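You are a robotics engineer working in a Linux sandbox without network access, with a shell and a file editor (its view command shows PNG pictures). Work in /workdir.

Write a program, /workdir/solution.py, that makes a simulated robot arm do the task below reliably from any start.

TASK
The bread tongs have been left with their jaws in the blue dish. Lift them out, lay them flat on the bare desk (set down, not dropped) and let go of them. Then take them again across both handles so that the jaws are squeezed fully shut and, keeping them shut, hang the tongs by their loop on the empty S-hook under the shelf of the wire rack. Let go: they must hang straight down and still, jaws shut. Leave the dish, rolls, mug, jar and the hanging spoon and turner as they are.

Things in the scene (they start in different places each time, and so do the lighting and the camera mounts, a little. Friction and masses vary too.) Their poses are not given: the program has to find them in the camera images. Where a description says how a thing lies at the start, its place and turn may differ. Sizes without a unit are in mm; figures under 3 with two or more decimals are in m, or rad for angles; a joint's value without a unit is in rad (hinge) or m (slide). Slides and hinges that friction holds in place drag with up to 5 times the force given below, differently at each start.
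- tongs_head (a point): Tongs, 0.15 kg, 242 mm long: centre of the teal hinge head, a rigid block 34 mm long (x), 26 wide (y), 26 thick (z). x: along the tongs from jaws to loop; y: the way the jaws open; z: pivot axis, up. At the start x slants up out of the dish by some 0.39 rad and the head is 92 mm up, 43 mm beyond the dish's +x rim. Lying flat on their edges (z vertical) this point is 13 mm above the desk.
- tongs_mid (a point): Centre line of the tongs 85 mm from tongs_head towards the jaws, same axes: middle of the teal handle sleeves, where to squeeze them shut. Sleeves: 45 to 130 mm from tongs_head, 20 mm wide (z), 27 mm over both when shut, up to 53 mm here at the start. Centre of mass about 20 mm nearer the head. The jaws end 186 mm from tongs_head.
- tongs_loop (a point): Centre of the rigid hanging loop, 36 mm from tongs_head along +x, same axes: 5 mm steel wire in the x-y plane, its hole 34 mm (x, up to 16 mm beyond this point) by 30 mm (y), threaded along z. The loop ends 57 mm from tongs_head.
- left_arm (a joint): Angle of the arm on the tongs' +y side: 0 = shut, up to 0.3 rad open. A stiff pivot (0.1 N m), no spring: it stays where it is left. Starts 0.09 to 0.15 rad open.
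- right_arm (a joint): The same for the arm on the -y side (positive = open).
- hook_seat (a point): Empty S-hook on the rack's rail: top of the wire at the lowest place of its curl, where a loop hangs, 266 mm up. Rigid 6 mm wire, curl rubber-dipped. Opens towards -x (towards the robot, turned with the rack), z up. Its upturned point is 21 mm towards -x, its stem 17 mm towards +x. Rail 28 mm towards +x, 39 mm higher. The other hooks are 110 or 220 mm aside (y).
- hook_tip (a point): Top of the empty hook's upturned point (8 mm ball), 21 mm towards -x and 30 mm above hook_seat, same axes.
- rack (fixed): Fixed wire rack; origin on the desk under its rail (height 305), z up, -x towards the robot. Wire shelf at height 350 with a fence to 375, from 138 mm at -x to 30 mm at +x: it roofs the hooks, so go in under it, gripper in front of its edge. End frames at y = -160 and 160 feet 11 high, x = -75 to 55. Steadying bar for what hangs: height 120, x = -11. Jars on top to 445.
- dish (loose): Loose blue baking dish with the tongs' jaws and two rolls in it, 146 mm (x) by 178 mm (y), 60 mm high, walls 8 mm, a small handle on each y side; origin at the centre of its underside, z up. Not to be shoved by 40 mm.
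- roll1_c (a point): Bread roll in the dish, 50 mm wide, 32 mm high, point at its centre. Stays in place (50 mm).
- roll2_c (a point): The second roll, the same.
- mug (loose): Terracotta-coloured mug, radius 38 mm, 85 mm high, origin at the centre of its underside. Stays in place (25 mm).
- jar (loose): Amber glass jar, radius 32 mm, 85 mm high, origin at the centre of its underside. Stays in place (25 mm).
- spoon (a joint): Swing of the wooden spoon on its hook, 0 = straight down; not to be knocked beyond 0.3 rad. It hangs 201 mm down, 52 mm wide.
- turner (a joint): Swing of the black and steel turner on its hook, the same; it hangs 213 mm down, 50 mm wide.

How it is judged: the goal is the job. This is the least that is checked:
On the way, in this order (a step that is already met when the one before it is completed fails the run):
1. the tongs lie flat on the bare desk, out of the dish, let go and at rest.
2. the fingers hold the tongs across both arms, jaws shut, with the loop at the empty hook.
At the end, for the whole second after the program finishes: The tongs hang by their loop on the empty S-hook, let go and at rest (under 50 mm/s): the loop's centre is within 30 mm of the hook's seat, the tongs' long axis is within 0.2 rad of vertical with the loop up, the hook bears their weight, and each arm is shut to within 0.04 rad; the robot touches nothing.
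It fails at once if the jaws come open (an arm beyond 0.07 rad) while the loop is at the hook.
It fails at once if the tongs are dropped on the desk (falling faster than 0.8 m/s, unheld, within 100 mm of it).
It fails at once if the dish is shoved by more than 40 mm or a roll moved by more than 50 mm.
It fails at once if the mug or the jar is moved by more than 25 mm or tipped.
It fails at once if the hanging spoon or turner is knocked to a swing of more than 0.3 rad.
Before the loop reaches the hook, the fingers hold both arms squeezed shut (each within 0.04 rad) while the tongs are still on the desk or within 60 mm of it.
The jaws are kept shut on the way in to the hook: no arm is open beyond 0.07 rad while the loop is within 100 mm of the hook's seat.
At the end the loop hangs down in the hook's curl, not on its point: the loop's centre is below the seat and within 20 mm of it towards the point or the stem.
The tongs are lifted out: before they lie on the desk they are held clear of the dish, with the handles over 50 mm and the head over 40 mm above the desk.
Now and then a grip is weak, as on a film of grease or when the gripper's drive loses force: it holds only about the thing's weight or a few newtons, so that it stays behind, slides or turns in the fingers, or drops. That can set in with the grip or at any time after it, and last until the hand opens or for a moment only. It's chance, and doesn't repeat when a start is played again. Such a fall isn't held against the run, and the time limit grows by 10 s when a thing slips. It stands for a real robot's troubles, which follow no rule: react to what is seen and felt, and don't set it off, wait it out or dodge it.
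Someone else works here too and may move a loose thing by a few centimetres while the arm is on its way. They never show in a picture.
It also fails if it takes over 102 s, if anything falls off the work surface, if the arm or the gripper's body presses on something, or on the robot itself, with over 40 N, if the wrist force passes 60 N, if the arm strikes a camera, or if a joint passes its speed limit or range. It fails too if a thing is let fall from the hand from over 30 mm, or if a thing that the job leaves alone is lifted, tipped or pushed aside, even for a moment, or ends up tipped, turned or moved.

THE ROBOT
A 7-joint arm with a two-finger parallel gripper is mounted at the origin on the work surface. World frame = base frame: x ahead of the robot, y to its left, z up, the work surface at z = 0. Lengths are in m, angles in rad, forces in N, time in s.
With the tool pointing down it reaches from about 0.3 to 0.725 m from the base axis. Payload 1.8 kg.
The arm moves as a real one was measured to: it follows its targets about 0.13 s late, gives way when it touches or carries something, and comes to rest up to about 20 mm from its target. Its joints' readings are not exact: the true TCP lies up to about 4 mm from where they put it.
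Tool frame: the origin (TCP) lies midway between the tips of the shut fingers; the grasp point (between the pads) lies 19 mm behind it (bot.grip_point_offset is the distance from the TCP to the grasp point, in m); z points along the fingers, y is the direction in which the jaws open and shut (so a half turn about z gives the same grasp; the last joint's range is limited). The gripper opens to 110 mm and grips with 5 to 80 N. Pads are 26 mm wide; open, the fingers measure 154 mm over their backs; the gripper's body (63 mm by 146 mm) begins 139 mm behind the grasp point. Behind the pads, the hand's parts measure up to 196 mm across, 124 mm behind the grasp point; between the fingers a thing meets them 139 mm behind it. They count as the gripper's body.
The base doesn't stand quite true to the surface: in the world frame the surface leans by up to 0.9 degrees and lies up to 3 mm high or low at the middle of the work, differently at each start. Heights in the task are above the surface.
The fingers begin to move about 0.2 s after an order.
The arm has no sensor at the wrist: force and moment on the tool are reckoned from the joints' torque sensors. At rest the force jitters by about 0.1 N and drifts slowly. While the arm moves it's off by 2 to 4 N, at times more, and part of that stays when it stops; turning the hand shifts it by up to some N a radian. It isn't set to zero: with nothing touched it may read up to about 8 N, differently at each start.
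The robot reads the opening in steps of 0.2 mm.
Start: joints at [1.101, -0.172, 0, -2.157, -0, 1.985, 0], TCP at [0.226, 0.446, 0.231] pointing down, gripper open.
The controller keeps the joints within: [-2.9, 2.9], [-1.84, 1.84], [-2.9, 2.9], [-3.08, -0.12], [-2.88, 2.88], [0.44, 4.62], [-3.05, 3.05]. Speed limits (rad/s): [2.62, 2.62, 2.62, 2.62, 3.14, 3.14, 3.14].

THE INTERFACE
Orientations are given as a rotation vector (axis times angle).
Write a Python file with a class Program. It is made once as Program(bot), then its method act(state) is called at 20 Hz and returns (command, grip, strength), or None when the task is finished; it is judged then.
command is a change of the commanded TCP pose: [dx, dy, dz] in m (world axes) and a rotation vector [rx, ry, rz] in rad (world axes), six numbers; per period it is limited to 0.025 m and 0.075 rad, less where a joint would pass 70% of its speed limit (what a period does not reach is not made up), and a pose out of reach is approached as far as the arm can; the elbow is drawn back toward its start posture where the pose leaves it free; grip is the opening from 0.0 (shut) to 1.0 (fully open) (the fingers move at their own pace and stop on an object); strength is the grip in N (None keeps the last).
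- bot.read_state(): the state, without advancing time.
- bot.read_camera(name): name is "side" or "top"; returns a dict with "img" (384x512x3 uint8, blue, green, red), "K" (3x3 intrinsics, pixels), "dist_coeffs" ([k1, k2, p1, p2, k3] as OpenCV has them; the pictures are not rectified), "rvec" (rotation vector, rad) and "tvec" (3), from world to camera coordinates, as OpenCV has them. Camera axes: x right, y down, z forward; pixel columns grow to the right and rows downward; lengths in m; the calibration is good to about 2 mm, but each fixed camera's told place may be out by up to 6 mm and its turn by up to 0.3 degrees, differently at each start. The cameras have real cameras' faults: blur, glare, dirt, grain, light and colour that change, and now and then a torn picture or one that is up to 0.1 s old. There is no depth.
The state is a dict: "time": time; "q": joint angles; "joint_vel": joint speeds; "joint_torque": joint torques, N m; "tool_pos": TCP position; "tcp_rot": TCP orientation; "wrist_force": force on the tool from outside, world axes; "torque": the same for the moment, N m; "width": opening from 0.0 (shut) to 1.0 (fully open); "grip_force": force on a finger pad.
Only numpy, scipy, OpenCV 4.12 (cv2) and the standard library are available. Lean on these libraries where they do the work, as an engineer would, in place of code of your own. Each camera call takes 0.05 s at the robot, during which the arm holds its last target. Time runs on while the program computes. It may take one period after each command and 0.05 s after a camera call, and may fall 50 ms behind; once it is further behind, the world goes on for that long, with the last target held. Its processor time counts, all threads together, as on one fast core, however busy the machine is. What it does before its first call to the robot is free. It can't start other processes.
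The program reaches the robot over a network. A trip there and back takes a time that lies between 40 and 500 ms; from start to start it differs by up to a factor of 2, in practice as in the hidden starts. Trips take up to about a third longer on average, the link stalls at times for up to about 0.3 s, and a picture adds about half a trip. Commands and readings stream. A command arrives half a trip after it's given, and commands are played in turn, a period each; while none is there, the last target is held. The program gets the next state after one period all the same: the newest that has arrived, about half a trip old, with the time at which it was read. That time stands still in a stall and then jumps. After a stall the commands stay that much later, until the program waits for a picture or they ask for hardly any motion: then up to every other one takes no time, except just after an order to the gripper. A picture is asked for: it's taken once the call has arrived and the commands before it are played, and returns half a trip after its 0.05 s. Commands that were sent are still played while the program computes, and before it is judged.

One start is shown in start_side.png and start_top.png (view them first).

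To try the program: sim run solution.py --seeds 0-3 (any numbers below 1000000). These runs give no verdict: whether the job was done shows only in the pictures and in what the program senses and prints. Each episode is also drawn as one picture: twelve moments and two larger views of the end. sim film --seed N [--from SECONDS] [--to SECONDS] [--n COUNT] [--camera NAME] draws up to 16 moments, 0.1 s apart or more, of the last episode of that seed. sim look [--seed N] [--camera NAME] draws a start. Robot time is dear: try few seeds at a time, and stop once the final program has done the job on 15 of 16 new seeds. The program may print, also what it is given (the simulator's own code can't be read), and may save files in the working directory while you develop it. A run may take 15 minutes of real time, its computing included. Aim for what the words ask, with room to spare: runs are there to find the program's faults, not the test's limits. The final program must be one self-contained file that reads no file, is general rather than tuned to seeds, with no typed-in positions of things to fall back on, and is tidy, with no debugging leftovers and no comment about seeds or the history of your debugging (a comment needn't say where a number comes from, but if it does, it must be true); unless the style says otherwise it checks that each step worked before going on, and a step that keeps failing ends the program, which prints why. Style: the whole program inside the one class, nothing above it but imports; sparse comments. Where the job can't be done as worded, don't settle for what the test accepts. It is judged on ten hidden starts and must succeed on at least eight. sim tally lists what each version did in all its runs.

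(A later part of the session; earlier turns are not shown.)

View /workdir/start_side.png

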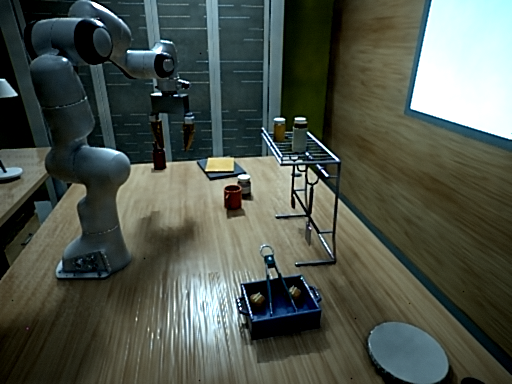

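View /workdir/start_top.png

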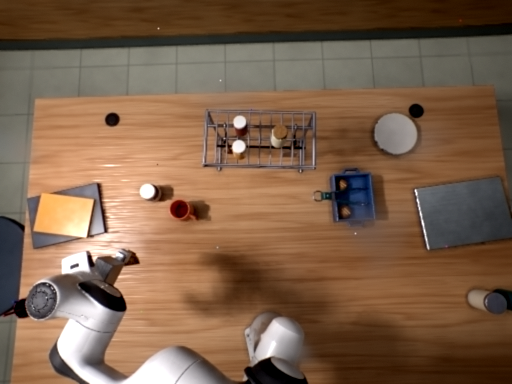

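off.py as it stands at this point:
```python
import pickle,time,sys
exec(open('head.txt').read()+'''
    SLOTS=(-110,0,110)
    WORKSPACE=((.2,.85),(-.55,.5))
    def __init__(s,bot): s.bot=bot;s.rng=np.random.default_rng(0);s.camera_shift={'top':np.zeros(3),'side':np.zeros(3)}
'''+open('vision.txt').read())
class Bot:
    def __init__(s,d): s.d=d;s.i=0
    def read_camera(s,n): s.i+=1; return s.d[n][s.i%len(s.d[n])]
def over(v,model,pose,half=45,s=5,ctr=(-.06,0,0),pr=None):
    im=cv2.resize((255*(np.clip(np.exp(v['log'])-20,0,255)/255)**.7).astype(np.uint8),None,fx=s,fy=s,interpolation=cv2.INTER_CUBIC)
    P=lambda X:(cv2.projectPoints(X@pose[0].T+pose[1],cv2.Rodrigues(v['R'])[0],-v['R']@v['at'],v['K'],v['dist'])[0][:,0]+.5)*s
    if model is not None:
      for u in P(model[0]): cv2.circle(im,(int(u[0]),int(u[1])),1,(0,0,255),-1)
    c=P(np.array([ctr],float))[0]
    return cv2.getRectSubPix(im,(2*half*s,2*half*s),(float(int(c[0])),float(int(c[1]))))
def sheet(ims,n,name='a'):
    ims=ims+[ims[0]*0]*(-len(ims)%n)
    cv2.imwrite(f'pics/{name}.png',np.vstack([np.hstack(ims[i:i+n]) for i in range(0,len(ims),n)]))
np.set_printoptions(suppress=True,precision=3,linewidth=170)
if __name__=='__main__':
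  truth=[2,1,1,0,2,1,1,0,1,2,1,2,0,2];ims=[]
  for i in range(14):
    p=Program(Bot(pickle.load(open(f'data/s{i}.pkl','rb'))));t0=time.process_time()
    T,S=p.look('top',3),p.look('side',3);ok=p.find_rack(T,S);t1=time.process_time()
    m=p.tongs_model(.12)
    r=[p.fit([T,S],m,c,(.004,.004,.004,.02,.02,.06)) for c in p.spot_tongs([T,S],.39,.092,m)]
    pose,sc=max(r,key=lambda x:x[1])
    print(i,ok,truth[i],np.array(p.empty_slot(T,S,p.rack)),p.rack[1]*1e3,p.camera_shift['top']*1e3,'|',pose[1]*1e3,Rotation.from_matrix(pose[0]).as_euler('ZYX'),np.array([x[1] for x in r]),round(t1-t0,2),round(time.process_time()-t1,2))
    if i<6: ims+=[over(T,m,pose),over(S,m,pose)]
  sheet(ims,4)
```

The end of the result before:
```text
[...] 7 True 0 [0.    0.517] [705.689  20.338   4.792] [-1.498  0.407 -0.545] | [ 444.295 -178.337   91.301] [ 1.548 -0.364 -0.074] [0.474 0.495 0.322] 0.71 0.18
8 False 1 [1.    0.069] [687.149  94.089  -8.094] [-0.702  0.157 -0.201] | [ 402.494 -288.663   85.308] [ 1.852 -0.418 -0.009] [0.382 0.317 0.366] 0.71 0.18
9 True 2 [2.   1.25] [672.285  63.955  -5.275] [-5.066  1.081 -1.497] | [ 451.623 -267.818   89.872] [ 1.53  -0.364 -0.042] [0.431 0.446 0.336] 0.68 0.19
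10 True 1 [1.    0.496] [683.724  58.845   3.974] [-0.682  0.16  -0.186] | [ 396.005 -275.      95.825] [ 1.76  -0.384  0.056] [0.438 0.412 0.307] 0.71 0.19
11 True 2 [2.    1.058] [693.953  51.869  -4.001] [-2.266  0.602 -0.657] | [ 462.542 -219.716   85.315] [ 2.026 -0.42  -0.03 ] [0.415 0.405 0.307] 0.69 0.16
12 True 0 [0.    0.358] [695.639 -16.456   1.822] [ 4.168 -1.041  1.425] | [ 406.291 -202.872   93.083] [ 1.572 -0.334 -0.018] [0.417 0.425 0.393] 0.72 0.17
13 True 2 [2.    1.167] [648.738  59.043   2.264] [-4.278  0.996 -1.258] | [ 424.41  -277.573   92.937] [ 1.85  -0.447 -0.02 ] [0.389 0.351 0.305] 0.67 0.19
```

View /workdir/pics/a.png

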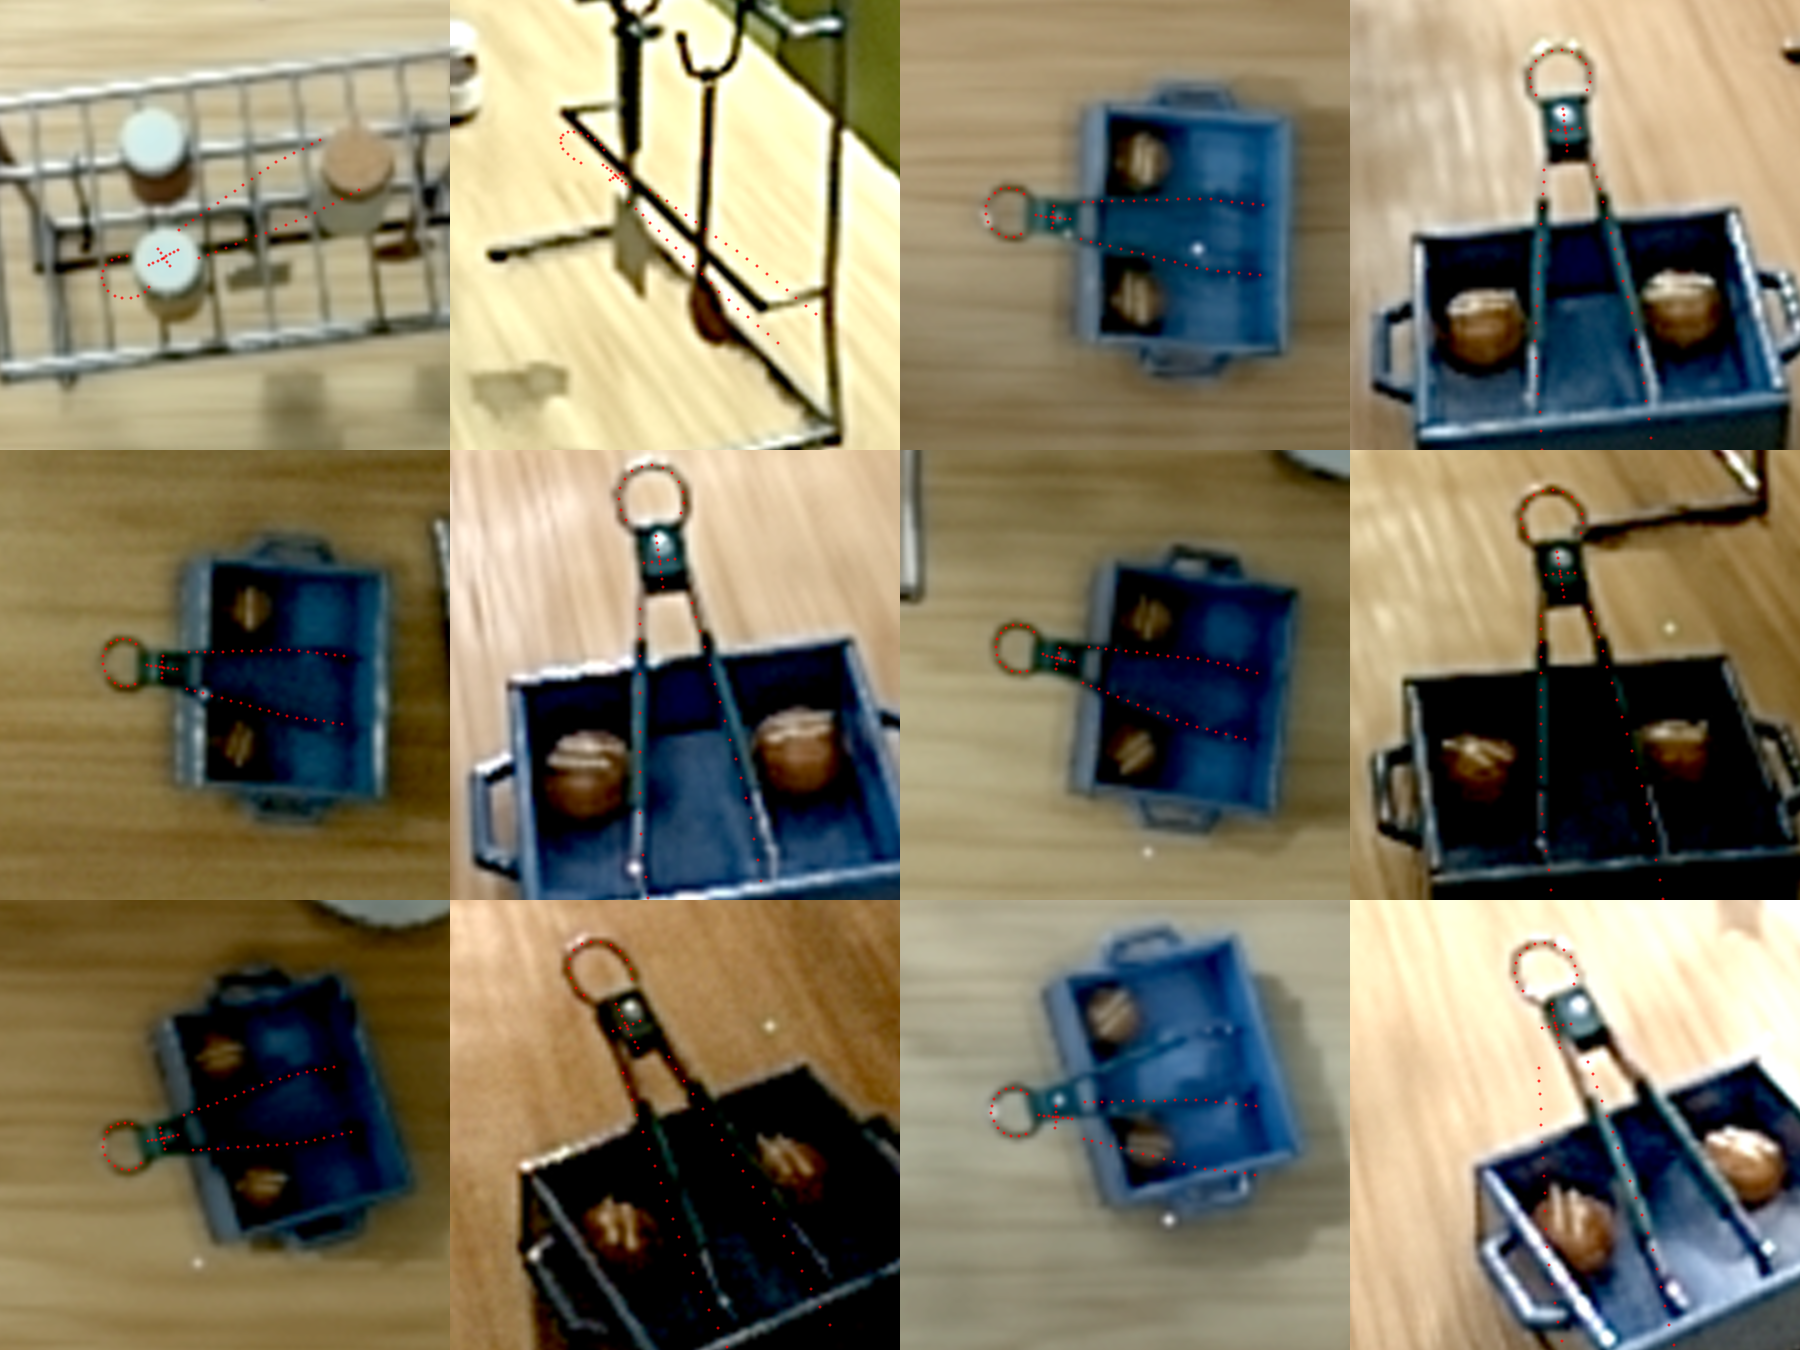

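```bash
cd /workdir; cat > o2.py <<'E'
from off import *
truth=[2,1,1,0,2,1,1,0,1,2,1,2,0,2];ims=[]
for i in range(14):
    p=Program(Bot(pickle.load(open(f'data/s{i}.pkl','rb'))))
    T,S=p.look('top',3),p.look('side',3);ok=p.find_rack(T,S);rack=p.rack
    def red(view, xs, ys, zs):
            points = np.stack(np.meshgrid(xs, ys, zs), axis=-1).reshape(-1, len(zs), 3) / 1e3
            return p.pixels(view, points @ rack[0].T + rack[1])[..., 2]
    o=[];o2=[];o3=[]
    for y in p.SLOTS:
        strip = red(S, np.arange(-76, 21, 2), [y], np.arange(70, 245, 4))
        h = np.clip((np.percentile(strip, 75, axis=0) - strip[23:26].min(axis=0))/.3,0,1)
        o.append(h[12:].mean());o2.append(h[:7].mean())
        ys = y + np.arange(-16, 17, 2)
        desk, blade = (red(T, [-28], ys, zs).mean(axis=1) for zs in ([20, 30,40], [70,80, 90]))
        o3.append(np.median(desk-blade))
    print(i,truth[i],np.array(o),np.array(o2),np.array(o3))
    if i<6:
      for v in(T,S):
        b,g,r=cv2.split(cv2.GaussianBlur(v['log'],(0,0),1))
        t=g-np.maximum(r,b-.1)
        ims.append(cv2.cvtColor(np.clip(t*400+60,0,255).astype(np.uint8),cv2.COLOR_GRAY2BGR))
sheet(ims,4)
E
OMP_NUM_THREADS=1 python3 o2.py
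```

View /workdir/pics/a.png

```text
0 2 [1.    1.    0.282] [1.    1.    0.034] [ 0.402  0.778 -0.022]
1 1 [1.    0.589 1.   ] [1.    0.442 0.995] [ 0.471 -0.015 -0.317]
2 1 [1.    0.839 1.   ] [0.831 0.138 1.   ] [0.374 0.03  0.483]
3 0 [0.375 1.    1.   ] [0.244 0.821 1.   ] [-0.103  0.189  0.281]
4 2 [1.   1.   0.14] [1.    0.772 0.157] [ 0.304  0.486 -0.349]
5 1 [0.987 0.838 1.   ] [1.    0.207 0.849] [ 0.586 -0.093  0.149]
6 1 [1.    0.367 1.   ] [0.902 0.104 1.   ] [0.318 0.01  0.3  ]
7 0 [0.792 1.    1.   ] [0.641 0.686 1.   ] [-0.048  0.332  0.135]
8 1 [1.    0.684 0.994] [0.921 0.635 1.   ] [0.293 0.11  0.547]
9 2 [1.    1.    0.204] [1.    1.    0.005] [0.613 0.251 0.   ]
10 1 [1.    0.527 1.   ] [0.992 0.413 1.   ] [ 0.3    0.043 -0.45 ]
11 2 [1.    1.    0.328] [1.    0.947 0.114] [ 0.407  0.156 -0.239]
12 0 [0.536 0.99  0.969] [0.142 0.719 0.997] [ 0.13   0.315 -0.041]
13 2 [1.    1.    0.218] [0.751 0.856 0.147] [ 0.221  0.429 -0.084]
```

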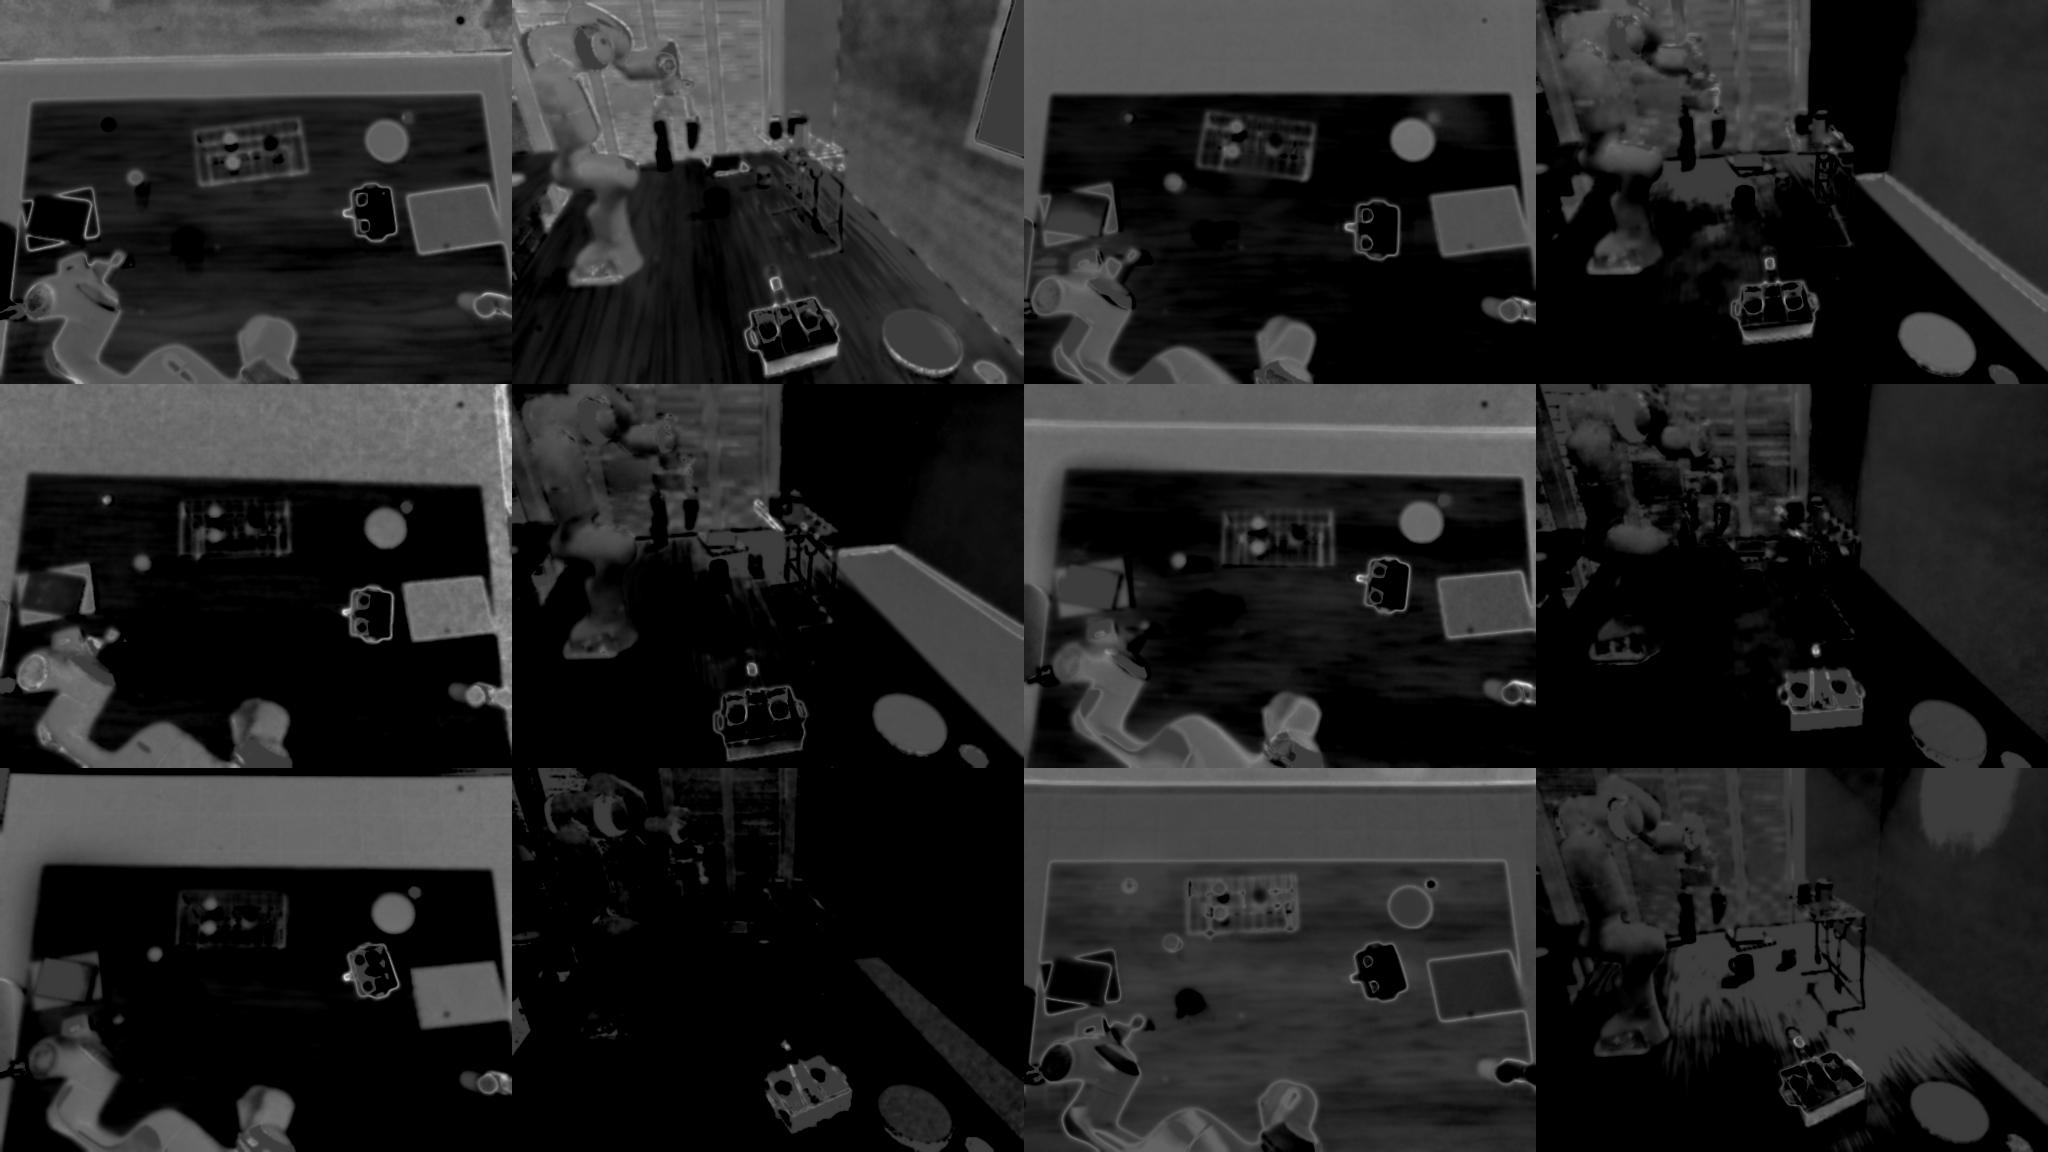

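```bash
cd /workdir; python3 - <<'E'
s=open('vision.txt').read()
a=s.index("        taken = []\n");b=s.index("        order = np.argsort(taken)")
s=s[:a]+'''        taken = []
        for y in self.SLOTS:
            strip = red(side, np.arange(-76, 21, 2), [y], np.arange(70, 245, 4))
            dark = np.clip((np.percentile(strip, 75, axis=0) - strip[23:26].min(axis=0)) / 0.3, 0, 1)
            evidence = dark[:7].mean() + dark[12:].mean()
            if y <= 0:  # from above, a jar on the shelf hides what hangs on the left hook
                ys = y + np.arange(-16, 17, 2)
                desk, blade = (red(top, [-28], ys, zs).mean(axis=1) for zs in ([20, 30, 40], [70, 80, 90]))
                evidence += np.clip(3 * (np.median(desk - blade) - 0.12), -0.4, 0.3)
            taken.append(evidence)
'''+s[b:]
a=s.index("    def tealness")
s=s[:a]+'''    @staticmethod
    def soften(view):
        return {**view, "log": cv2.GaussianBlur(view["log"], (0, 0), 1.3), "reach": 3.0}

    @staticmethod
    def teal_blobs(view):
        """Small patches that are darker and less red than what surrounds them."""
        disc = cv2.getStructuringElement(cv2.MORPH_ELLIPSE, (17, 17))
        _, green, red = cv2.split(cv2.GaussianBlur(view["log"], (0, 0), 1))
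        dark = cv2.morphologyEx(red, cv2.MORPH_BLACKHAT, disc)
        cool = cv2.morphologyEx(green - red, cv2.MORPH_TOPHAT, disc)
        return cv2.GaussianBlur(np.sqrt(dark * cool), (0, 0), 1.5)

    def spot_heads(self, views, heights, count):
        grid = np.concatenate([self.desk_grid(z, 0.005) for z in heights])
        teal = np.prod([self.pixels(v, grid, self.teal_blobs(v)) for v in views], axis=0).ravel()
        places = grid.reshape(-1, 3)[np.argsort(-teal)[:3000]]
        heads = []
        while len(places) and len(heads) < count:
            heads.append(places[0])
            places = places[np.linalg.norm(places - places[0], axis=1) > 0.018]
        return np.array(heads)

    def best_tongs(self, views, candidates, openings, spread):
        """Refines the likeliest candidates; candidates are pairs of a rotation and many head places."""
        soft = [self.soften(v) for v in views]
        model = self.tongs_model(np.mean(openings))
        ranked = []
        for R, places in candidates:
            Rs = np.broadcast_to(R, (len(places), 3, 3))
            scores = sum(self.match(v, self.probes(v, model, (R, places[0])), Rs, places).mean(axis=1) for v in soft)
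            ranked.append((scores.max(), (R, places[np.argmax(scores)])))
        ranked.sort(key=lambda r: -r[0])
        rough = [self.fit(soft, model, pose, spread, count=96, rounds=6) for _, pose in ranked[:4]]
        pose = max(rough, key=lambda r: r[1])[0]
        fine = [self.fit(views, self.tongs_model(o), pose, np.multiply(spread, 0.4)) for o in openings]
        return max(fine, key=lambda r: r[1])

    def search_tongs(self, views, slants, heights, openings):
        heads = self.spot_heads(views, heights, 8)
        places = (heads[:, None] + self.rng.normal(0, 0.003, (8, 3))).reshape(-1, 3)
        candidates = [(self.heading(yaw, slant), places) for slant in slants for yaw in np.arange(0, 2 * np.pi, 0.12)]
        return self.best_tongs(views, candidates, openings, (0.005, 0.005, 0.005, 0.03, 0.05, 0.06))
'''
s=s.replace('width + 1.2 * pixel','width + view["reach"] * pixel').replace('''"R": R, "K": np.array(shot["K"]),
                "dist": np.array(shot["dist_coeffs"]), "at"''','''"reach": 1.2, "R": R,
                "K": np.array(shot["K"]), "dist": np.array(shot["dist_coeffs"]),
                "at"''').replace("margin > 0.15","margin > 0.2")
open('vision.txt','w').write(s)
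s=open('off.py').read()
a=s.index("    r=[p.fit");b=s.index("    print(i,ok")
s=s[:a]+"    pose,sc=p.search_tongs([T,S],[.39],np.arange(.076,.11,.008),(.1,.12,.14));r=[(0,sc)]\n"+s[b:]
s=s.replace("if i<6: ims+=[over(T,m,pose),over(S,m,pose)]","ims+=[over(T,m,pose,36,4),over(S,m,pose,48,3)]").replace("sheet(ims,4)","sheet(ims,6)")
open('off.py','w').write(s)
E
OMP_NUM_THREADS=1 python3 off.py
```

View /workdir/pics/a.png

```text
0 True 2 [2.    1.984] [657.886  44.358 -12.986] [ 4.497 -1.049  1.267] | [ 438.242 -327.184   89.235] [ 1.859 -0.363 -0.003] [0.23] 0.71 0.21
1 True 1 [1.    1.364] [670.532  64.121  -0.326] [-2.249  0.532 -0.662] | [ 393.164 -243.532   88.791] [ 1.485 -0.309 -0.021] [0.47] 0.71 0.22
2 True 1 [1.    1.293] [680.495  80.88    1.622] [-2.277  0.543 -0.705] | [ 396.039 -329.275   88.417] [ 1.485 -0.292 -0.009] [0.461] 0.71 0.22
3 True 0 [0.    1.781] [632.278  38.85   -5.575] [-0.421  0.105 -0.113] | [ 496.898 -266.539   86.735] [ 1.415 -0.328  0.069] [0.442] 0.71 0.22
4 True 2 [2.    1.774] [653.037  96.046   1.575] [ 0.525 -0.103  0.144] | [ 468.954 -312.069   90.627] [ 1.811 -0.39   0.016] [0.378] 0.74 0.22
5 True 1 [1.    1.204] [691.331 128.482   1.988] [ 0.013 -0.003  0.004] | [ 442.822 -267.48    84.736] [ 1.811 -0.445 -0.105] [0.447] 0.75 0.22
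6 True 1 [1.    1.858] [652.319  -4.744   2.397] [ 1.213 -0.296  0.31 ] | [ 436.66  -242.82    95.763] [ 1.656 -0.375 -0.057] [0.46] 0.73 0.24
7 True 0 [0.    0.954] [705.689  20.338   4.792] [-1.498  0.407 -0.545] | [ 444.328 -177.464   91.042] [ 1.539 -0.331  0.016] [0.482] 0.75 0.22
8 True 1 [1.    0.707] [687.149  94.089  -8.094] [-0.702  0.157 -0.201] | [482.249 416.343 102.493] [-1.142 -0.441 -0.097] [0.402] 0.74 0.22
9 True 2 [2.    2.091] [672.285  63.955  -5.275] [-5.066  1.081 -1.497] | [ 452.201 -265.23    86.018] [ 1.537 -0.428 -0.082] [0.449] 0.68 0.21
10 True 1 [1.    1.292] [683.724  58.845   3.974] [-0.682  0.16  -0.186] | [ 404.659 -273.192   94.345] [ 2.024 -0.456  0.032] [0.288] 0.7 0.22
11 True 2 [2.    1.614] [693.953  51.869  -4.001] [-2.266  0.602 -0.657] | [ 464.176 -216.436   83.001] [ 2.196 -0.439  0.1  ] [0.309] 0.68 0.23
12 True 0 [0.    1.257] [695.639 -16.456   1.822] [ 4.168 -1.041  1.425] | [ 329.321 -296.544   68.137] [-2.831 -0.417 -0.072] [0.26] 0.76 0.22
13 True 2 [2.    1.686] [648.738  59.043   2.264] [-4.278  0.996 -1.258] | [ 430.338 -274.96    91.238] [ 2.145 -0.382 -0.028] [0.295] 0.71 0.21
```

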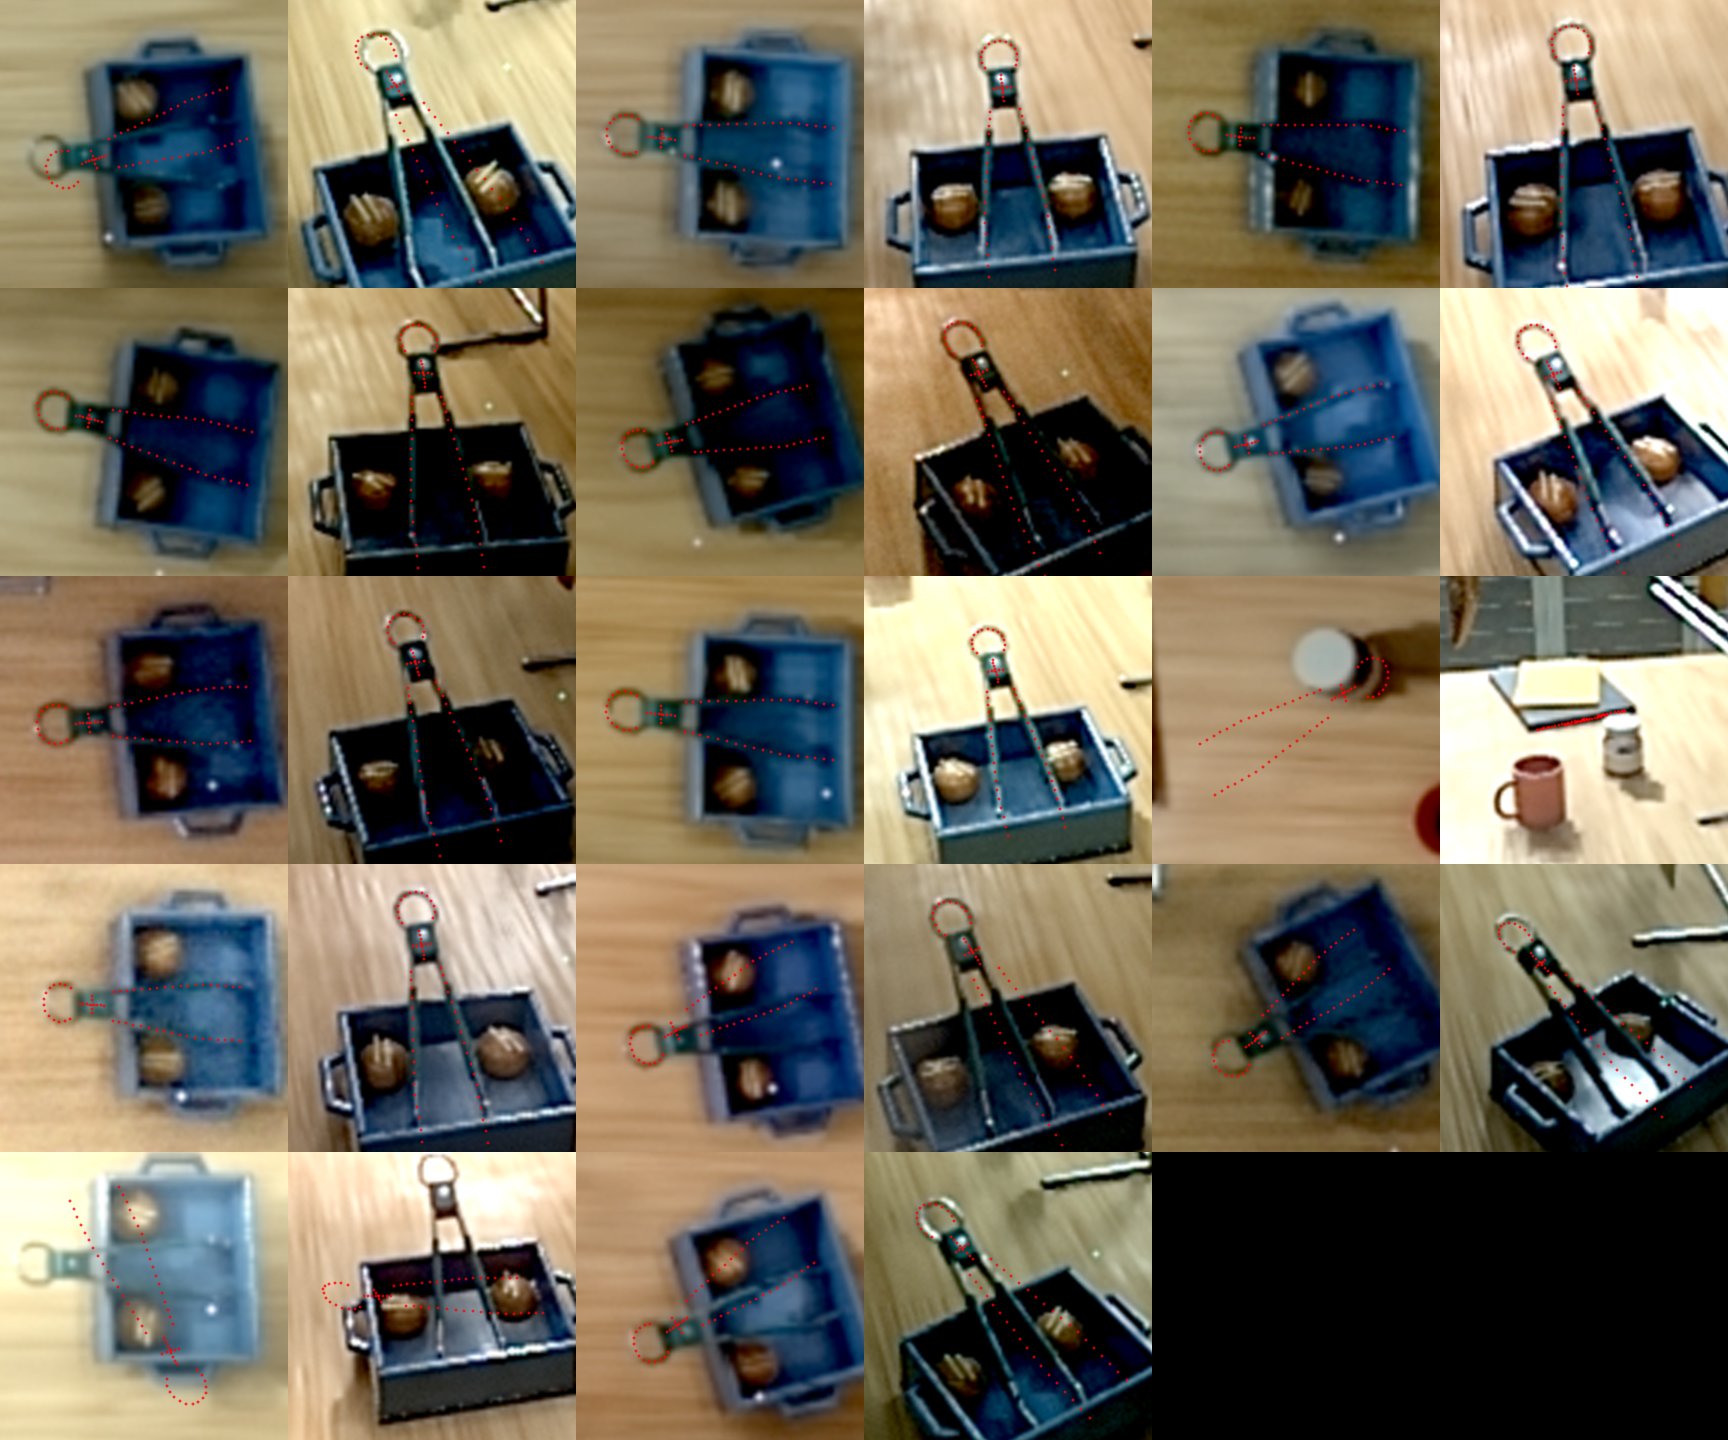

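```bash
cd /workdir; python3 - <<'E'
s=open('vision.txt').read()
a=s.index("    @staticmethod\n    def soften");b=s.index("    @staticmethod\n    def teal_blobs")
s=s[:a]+s[b:]
s=s.replace('view["reach"] * pixel','1.2 * pixel').replace('"reach": 1.2, ','')
s=s.replace('''    def fit(self,''','''    def rate(self, views, probes, Rs, ps):
        each = [self.match(view, q, Rs, ps).mean(axis=1) for view, q in zip(views, probes)]
        return np.prod(each, axis=0) ** (1 / len(views))

    def fit(self,''').replace("np.mean([self.match(v, q, Rs, ps).mean(axis=1) for v, q in zip(views, probes)], axis=0)","self.rate(views, probes, Rs, ps)")
a=s.index("    def best_tongs")
s=s[:a]+'''    def refine_tongs(self, views, pose, openings):
        """From a pose that has the head and loop right, finds the arms too."""
        neck = (0.018, 0, 0)
        fits = [self.fit(views, self.tongs_model(o), pose, (0.001, 0.001, 0.001, 0.02, 0.03, 0.12), neck, 128, 4)
                + (o,) for o in openings]
        pose, _, opening = max(fits, key=lambda f: f[1])
        return self.fit(views, self.tongs_model(opening), pose, (0.0015, 0.0015, 0.0015, 0.02, 0.03, 0.02), neck)

    def search_tongs(self, views, slants, heights, openings):
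        model = self.tongs_model(np.mean(openings))
        front = tuple(part[model[0][:, 0] > -0.05] for part in model)
        ranked = []
        for head in self.spot_heads(views, heights, 5):
            places = head + self.rng.normal(0, 0.004, (40, 3))
            for R in (self.heading(yaw, slant) for slant in slants for yaw in np.arange(0, 2 * np.pi, np.pi / 10)):
                probes = [self.probes(view, front, (R, head)) for view in views]
                scores = self.rate(views, probes, np.broadcast_to(R, (len(places), 3, 3)), places)
                ranked.append((scores.max(), (R, places[np.argmax(scores)])))
        ranked.sort(key=lambda r: -r[0])
        rough = [self.fit(views, front, pose, (0.003, 0.003, 0.003, 0.02, 0.03, 0.12), rounds=7) for _, pose in ranked[:6]]
        rough.sort(key=lambda r: -r[1])
        return max((self.refine_tongs(views, pose, openings) for pose, _ in rough[:3]), key=lambda r: r[1])
'''
open('vision.txt','w').write(s)
E
OMP_NUM_THREADS=1 python3 off.py
```

View /workdir/pics/a.png

```text
0 True 2 [2.    1.984] [657.886  44.358 -12.986] [ 4.497 -1.049  1.267] | [ 441.256 -315.563   76.372] [ 1.615 -0.49   0.031] [0.435] 0.76 0.28
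1 True 1 [1.    1.364] [670.532  64.121  -0.326] [-2.249  0.532 -0.662] | [ 393.119 -243.116   88.522] [ 1.478 -0.318 -0.093] [0.455] 0.77 0.31
2 True 1 [1.    1.293] [680.495  80.88    1.622] [-2.277  0.543 -0.705] | [ 396.755 -328.81    85.526] [ 1.504 -0.42  -0.014] [0.489] 0.75 0.32
3 True 0 [0.    1.781] [632.278  38.85   -5.575] [-0.421  0.105 -0.113] | [ 496.469 -265.798   88.619] [ 1.41  -0.279 -0.096] [0.463] 0.72 0.33
4 True 2 [2.    1.774] [653.037  96.046   1.575] [ 0.525 -0.103  0.144] | [ 469.012 -311.433   89.854] [ 1.823 -0.412 -0.076] [0.389] 0.77 0.35
5 True 1 [1.    1.204] [691.331 128.482   1.988] [ 0.013 -0.003  0.004] | [ 442.642 -267.628   84.488] [ 1.813 -0.444 -0.14 ] [0.454] 0.79 0.35
6 True 1 [1.    1.858] [652.319  -4.744   2.397] [ 1.213 -0.296  0.31 ] | [ 436.667 -242.801   95.93 ] [ 1.656 -0.374 -0.058] [0.454] 0.71 0.33
7 True 0 [0.    0.954] [705.689  20.338   4.792] [-1.498  0.407 -0.545] | [ 444.236 -178.062   91.435] [ 1.53  -0.31  -0.025] [0.482] 0.73 0.32
8 True 1 [1.    0.707] [687.149  94.089  -8.094] [-0.702  0.157 -0.201] | [ 401.952 -288.153   87.1  ] [ 1.833 -0.397 -0.088] [0.413] 0.77 0.33
9 True 2 [2.    2.091] [672.285  63.955  -5.275] [-5.066  1.081 -1.497] | [ 518.654 -363.312   82.425] [-2.1   -0.368  0.022] [0.223] 0.69 0.33
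10 True 1 [1.    1.292] [683.724  58.845   3.974] [-0.682  0.16  -0.186] | [ 395.807 -274.31    97.439] [ 1.73  -0.289 -0.035] [0.465] 0.71 0.33
11 True 2 [2.    1.614] [693.953  51.869  -4.001] [-2.266  0.602 -0.657] | [ 462.233 -218.784   85.849] [ 2.022 -0.428 -0.12 ] [0.42] 0.68 0.3
12 True 0 [0.    1.257] [695.639 -16.456   1.822] [ 4.168 -1.041  1.425] | [ 338.857 -298.975   76.239] [-1.819 -0.481 -0.068] [0.251] 0.73 0.33
13 True 2 [2.    1.686] [648.738  59.043   2.264] [-4.278  0.996 -1.258] | [ 424.338 -277.788   93.399] [ 1.851 -0.444  0.005] [0.394] 0.76 0.33
```

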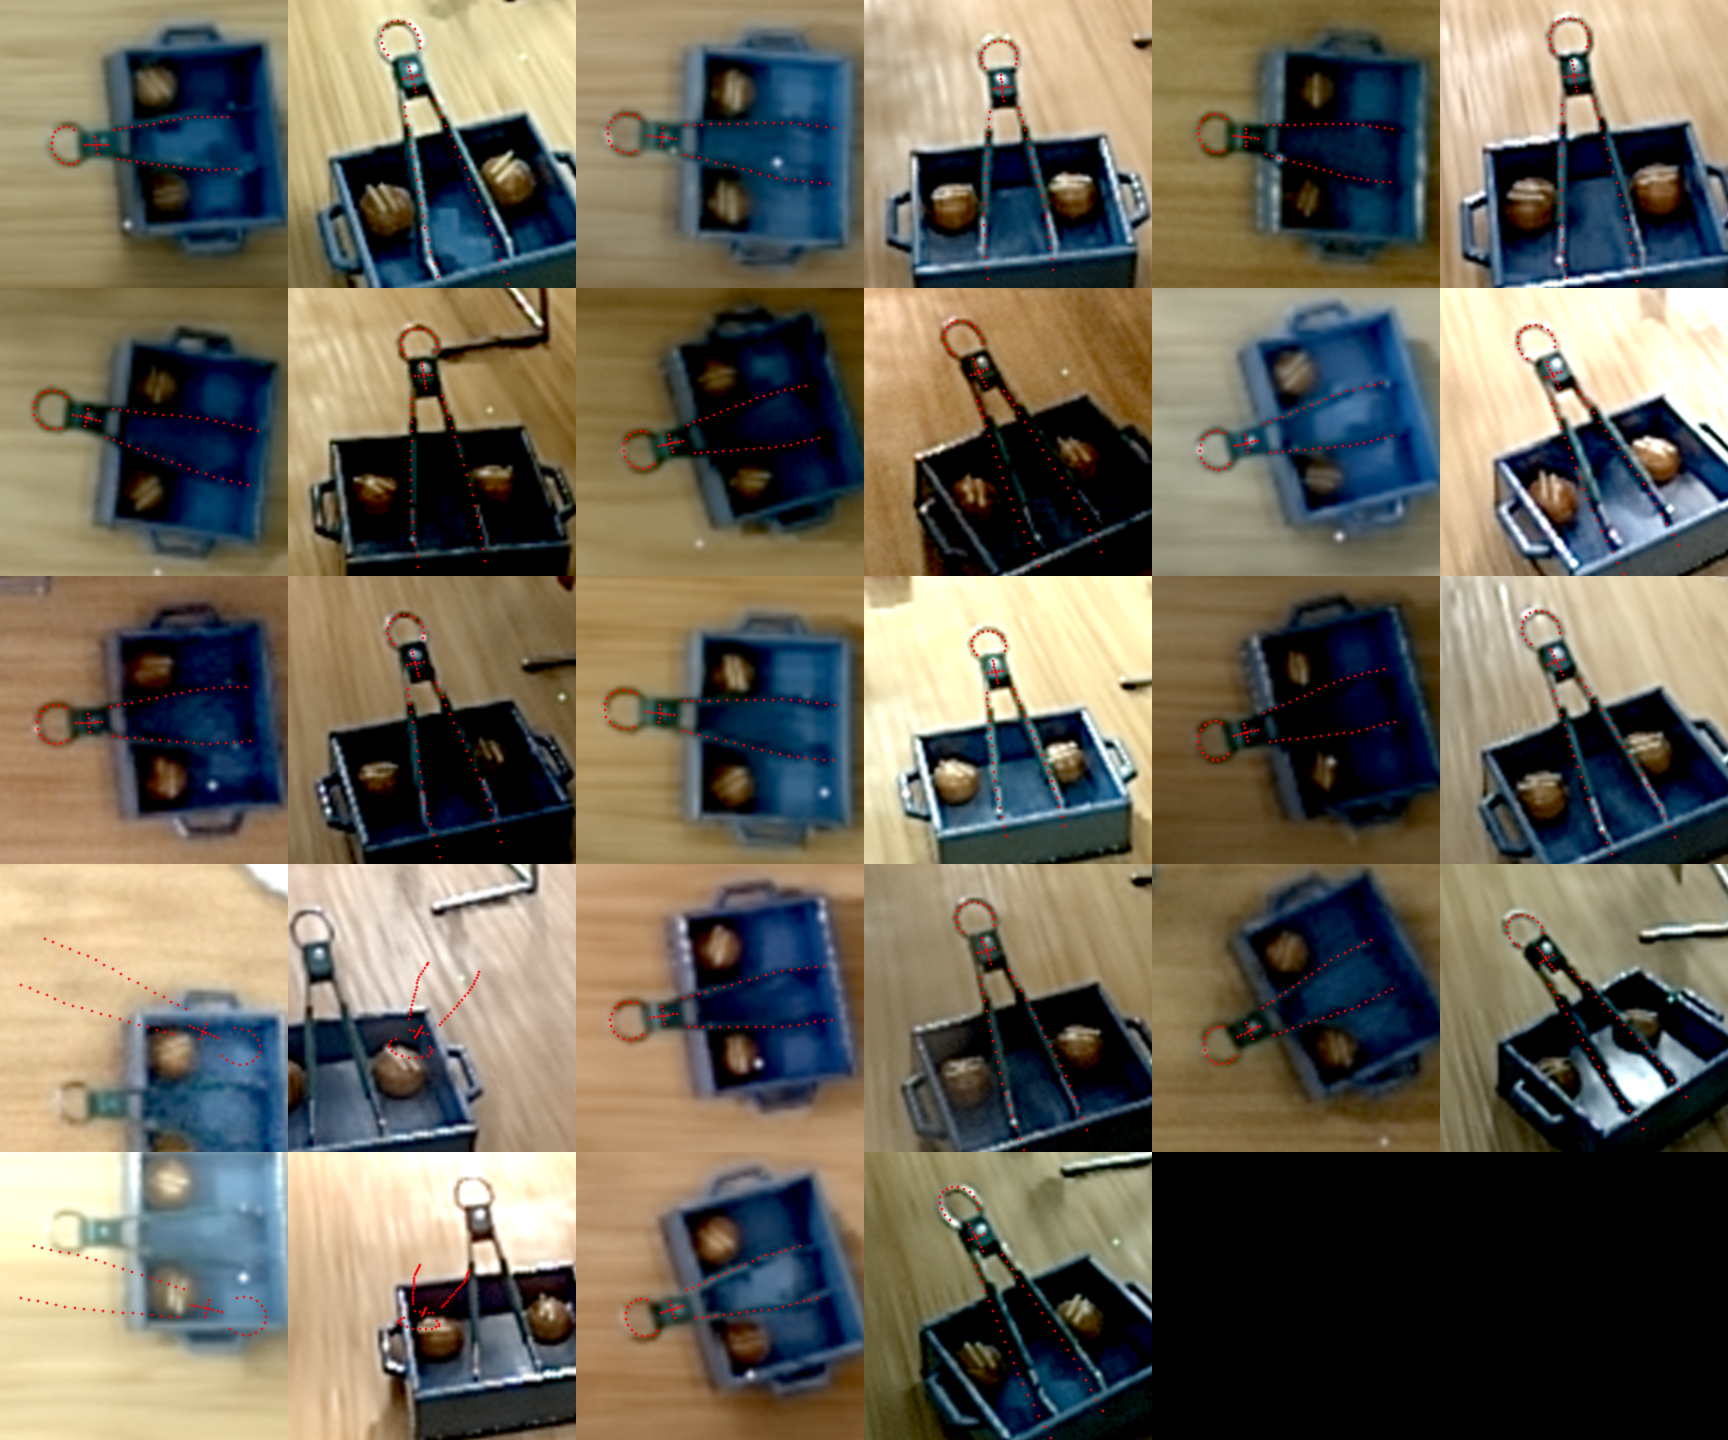

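```bash
cd /workdir; python3 - <<'E'
s=open('vision.txt').read()
a=s.index("        disc = cv2.getStr");b=s.index("    def spot_heads")
s=s[:a]+'''        around = cv2.medianBlur((view["log"] * 45).astype(np.uint8), 25) / np.float32(45)
        _, green, red = cv2.split(cv2.GaussianBlur(around - view["log"], (0, 0), 1))
        return cv2.GaussianBlur(np.sqrt(np.clip(red, 0, 1) * np.clip(red - green, 0, 0.5)), (0, 0), 1.5)

'''+s[b:]
s=s.replace("spot_heads(views, heights, 5)","spot_heads(views, heights, 10)")
s=s.replace("(0.001, 0.001, 0.001, 0.02, 0.03, 0.12)","(0.001, 0.001, 0.001, 0, 0, 0.12)").replace("0.0015, 0.02, 0.03, 0.02)","0.0015, 0, 0, 0.02)").replace("(0.003, 0.003, 0.003, 0.02, 0.03, 0.12)","(0.003, 0.003, 0.003, 0, 0, 0.12)")
s=s.replace("        spot = np.linalg.solve(sum(across), sum(a @ s for a, s in zip(across, spots)))",
"""        level = np.diag([0, 0, 2.0])  # the rack stands on the desk
        spot = np.linalg.solve(sum(across) + level, sum(a @ s for a, s in zip(across, spots)) + level @ middle)""")
s=s.replace("shift = a @ (spot - s)","shift = a @ (spot - s)")
open('vision.txt','w').write(s)
E
sed -i 's/^    print(i,ok/    hs=p.spot_heads([T,S],np.arange(.076,.11,.008),10);print(np.argmin(np.linalg.norm(hs-pose[1],axis=1)),end=" # ");print(i,ok/' off.py
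OMP_NUM_THREADS=1 python3 off.py
cat > exp1.txt <<'E'
    SLOTS=(-110,0,110)
    WORKSPACE=((.2,.85),(-.55,.5))
    def __init__(s,bot):
        s.bot=bot;s.rng=np.random.default_rng(0);s.camera_shift={'top':np.zeros(3),'side':np.zeros(3)}
        s.state=bot.read_state(); s.goal=s.sent=s.tcp(); s.trim=np.zeros(6); s.grip=1.;s.force=40;s.log=[];s.tag='';s.pics=[]
        s.script=s.run()
    def tcp(s): return s.turn(*s.state['tcp_rot']),np.array(s.state['tool_pos'])
    def act(s,st):
        s.state=st
        try: next(s.script)
        except StopIteration:
            import pickle;pickle.dump((s.log,s.pics),open('data/exp.pkl','wb'));return None
        R,p=s.turn(*s.trim[3:])@s.goal[0],s.goal[1]+s.trim[:3]
        c=np.r_[p-s.sent[1],s.between(s.sent[0],R)];s.sent=R,p
        s.log.append((s.tag,st,s.goal,s.trim.copy()))
        return c,s.grip,s.force
    def move(s,pose,T,tag):
        s.tag=tag;R0,p0=s.goal;w=s.between(R0,pose[0]);n=int(T*20)
        for i in range(1,n+1):
            f=i/n;f=f*f*(3-2*f) if T<3.9 else f
            s.goal=s.turn(*w*f)@R0,p0+f*(pose[1]-p0);yield
    def wait(s,T,tag,gain=0):
        s.tag=tag
        for i in range(int(T*20)):
            R,p=s.tcp();s.trim+=gain*np.r_[s.goal[1]-p,s.between(R,s.goal[0])];yield
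    def snap(s,tag): s.pics.append((tag,[s.look('top'),s.look('side')],s.state))
    def run(s):
        T,S=s.look('top',3),s.look('side',3);s.find_rack(T,S)
        t,sc=s.search_tongs([T,S],[.39],np.arange(.076,.11,.008),(.1,.12,.14));print(t[1],sc,s.seat[1])
        F=np.diag([1.,-1,-1]);g=lambda t,h:s.compose(t,(F,np.array([-.067,0,h])))
        yield from s.move((s.goal[0],np.array([.33,.3,.3])),1,'up')
        yield from s.move((s.heading(0)@F,np.array([.38,0,.3])),1.5,'mid')
        yield from s.move(g(t,.07),3,'hover')
        yield from s.wait(1,'rest');yield from s.wait(1.5,'trim',.08);s.snap('hover');s.grip=.7
        yield from s.move(g(t,.02),1.2,'down');yield from s.wait(.6,'rest');yield from s.wait(1,'trim',.08);s.snap('near')
        yield from s.move(g(t,-.006),4,'creep');yield from s.wait(.7,'rest');s.snap('down');s.grip=0
        yield from s.wait(1.5,'close');s.snap('closed')
        yield from s.move((s.goal[0],s.goal[1]+[0,0,.11]),1.5,'lift');yield from s.wait(.7,'rest');s.snap('lifted')
        d=(s.heading(np.pi/2),np.array([.39,.02,.013]))
        yield from s.move(g(d,.12),2,'carry');yield from s.move(g(d,.015),1.5,'lower');yield from s.wait(.5,'rest');yield from s.wait(1,'trim',.08);s.snap('low')
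        yield from s.move(g(d,-.02),4,'creep');yield from s.wait(.7,'rest');s.grip=.6;yield from s.wait(1,'open')
        yield from s.move(g(d,.08),1.2,'up')
        g2=lambda t,h:s.compose(s.compose(t,(s.turn(0,.5,0)@F,np.array([-.07,0,0]))),(np.eye(3),np.array([0,0,-h])))
        yield from s.move(g2(d,.08),1.2,'tilt');yield from s.wait(.5,'rest');yield from s.wait(1,'trim',.08);s.snap('hover2')
        yield from s.move(g2(d,-.002),2,'down');yield from s.wait(.5,'rest');yield from s.wait(.7,'trim',.05);s.grip=0;yield from s.wait(1.3,'close');s.snap('closed2')
        yield from s.move((s.goal[0],s.goal[1]+[0,0,.15]),1.5,'lift');yield from s.wait(.5,'rest');s.snap('lifted2')
        def at(x,z,b):
            R=s.seat[0]@s.heading(0,np.pi/2-b);return g2((R,s.seat[1]+s.seat[0]@[x,0,z]-R@[.036,0,0]),-.002)
        yield from s.move(at(-.13,.02,.5),3,'stage');yield from s.wait(.5,'rest');yield from s.wait(1.5,'trim',.08);s.snap('stage')
        yield from s.move(at(-.06,.03,.5),2,'in');yield from s.wait(1,'rest');yield from s.wait(1.5,'trim',.08);s.snap('front')
        yield from s.move(at(-.06,-.01,0),3,'upright');yield from s.wait(1,'rest');yield from s.wait(1.5,'trim',.08);s.snap('upright')
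E
cat head.txt exp1.txt vision.txt > exp1.py; sim run exp1.py --seeds 1 --film; ls pics
```

```text
0 # 0 True 2 [2.    1.976] [655.536  41.325  -3.717] [ 4.781 -3.945  1.306] | [ 439.546 -317.653   87.473] [ 1.588 -0.39  -0.007] [0.404] 0.82 0.43
0 # 1 True 1 [1.    1.365] [670.467  64.035  -0.083] [-2.238  0.462 -0.663] | [ 393.15  -243.035   88.13 ] [ 1.484 -0.381 -0.086] [0.444] 0.77 0.44
3 # 2 True 1 [1.    1.285] [680.788  81.25    0.569] [-2.322  0.863 -0.704] | [ 396.86  -328.853   84.791] [ 1.498 -0.389  0.028] [0.468] 0.73 0.42
0 # 3 True 0 [0.    1.786] [631.223  37.474  -1.271] [-0.302 -1.183 -0.107] | [ 496.247 -265.908   90.86 ] [ 1.422 -0.385 -0.063] [0.451] 0.69 0.43
0 # 4 True 2 [2.    1.772] [653.362  96.542   0.263] [0.466 0.287 0.158] | [ 468.757 -311.748   89.106] [ 1.817 -0.379 -0.093] [0.382] 0.73 0.44
0 # 5 True 1 [1.    1.218] [691.765 129.058   0.5  ] [-0.056  0.42   0.024] | [ 442.76  -268.316   83.021] [ 1.798 -0.381 -0.086] [0.423] 0.75 0.43
0 # 6 True 1 [1.    1.862] [652.747  -4.185   0.555] [1.177 0.274 0.297] | [ 436.787 -243.993   94.717] [ 1.658 -0.389 -0.033] [0.45] 0.67 0.4
0 # 7 True 0 [0.    0.948] [706.713  21.421   1.537] [-1.667  1.409 -0.583] | [ 444.936 -178.039   86.342] [ 1.555 -0.39   0.006] [0.475] 0.71 0.43
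2 # 8 True 1 [1.    0.718] [685.623  91.99   -2.303] [-0.487 -1.617 -0.236] | [ 402.068 -289.141   91.36 ] [ 1.832 -0.378 -0.098] [0.418] 0.75 0.42
6 # 9 True 2 [2.    2.079] [671.321  62.685  -1.561] [-4.913 -0.08  -1.485] | [ 451.079 -268.411   93.029] [ 1.525 -0.39   0.017] [0.433] 0.69 0.43
0 # 10 True 1 [1.    1.288] [684.532  59.967   0.835] [-0.773  1.119 -0.162] | [ 396.311 -275.261   92.868] [ 1.739 -0.385 -0.064] [0.45] 0.72 0.44
5 # 11 True 2 [2.    1.567] [693.218  50.95   -1.321] [-2.196 -0.22  -0.666] | [ 463.335 -220.559   83.778] [ 1.993 -0.388 -0.041] [0.408] 0.72 0.42
4 # 12 True 0 [0.    1.261] [695.942 -16.14    0.78 ] [ 4.128 -0.698  1.403] | [ 338.898 -299.02    74.768] [-1.816 -0.389 -0.026] [0.232] 0.68 0.42
0 # 13 True 2 [2.   1.69] [649.166  59.585   0.638] [-4.333  1.507 -1.265] | [ 424.412 -277.428   92.488] [ 1.83  -0.389  0.021] [0.384] 0.74 0.42
seed 1: ran (64.27 s, 1.06 s of it while the program computed)
  peaks (forces smoothed over 0.04 s; joint_speed as a share of its limit): {'wrist_N': 12.46, 'joint_speed': 0.65}
  printed:
    [ 0.43951198 -0.31728217  0.088786  ] 0.4059556722640991 [0.61913266 0.14585929 0.26219066]
seed 1 drawn, picture: /workdir/pics/film_15_1.png
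1 run
a.png
b.png
film_15_1.png
look_1.png
look_2.png
m_side.png
m_top.png
z1.png
z2.png
z3.png
z4.png
```

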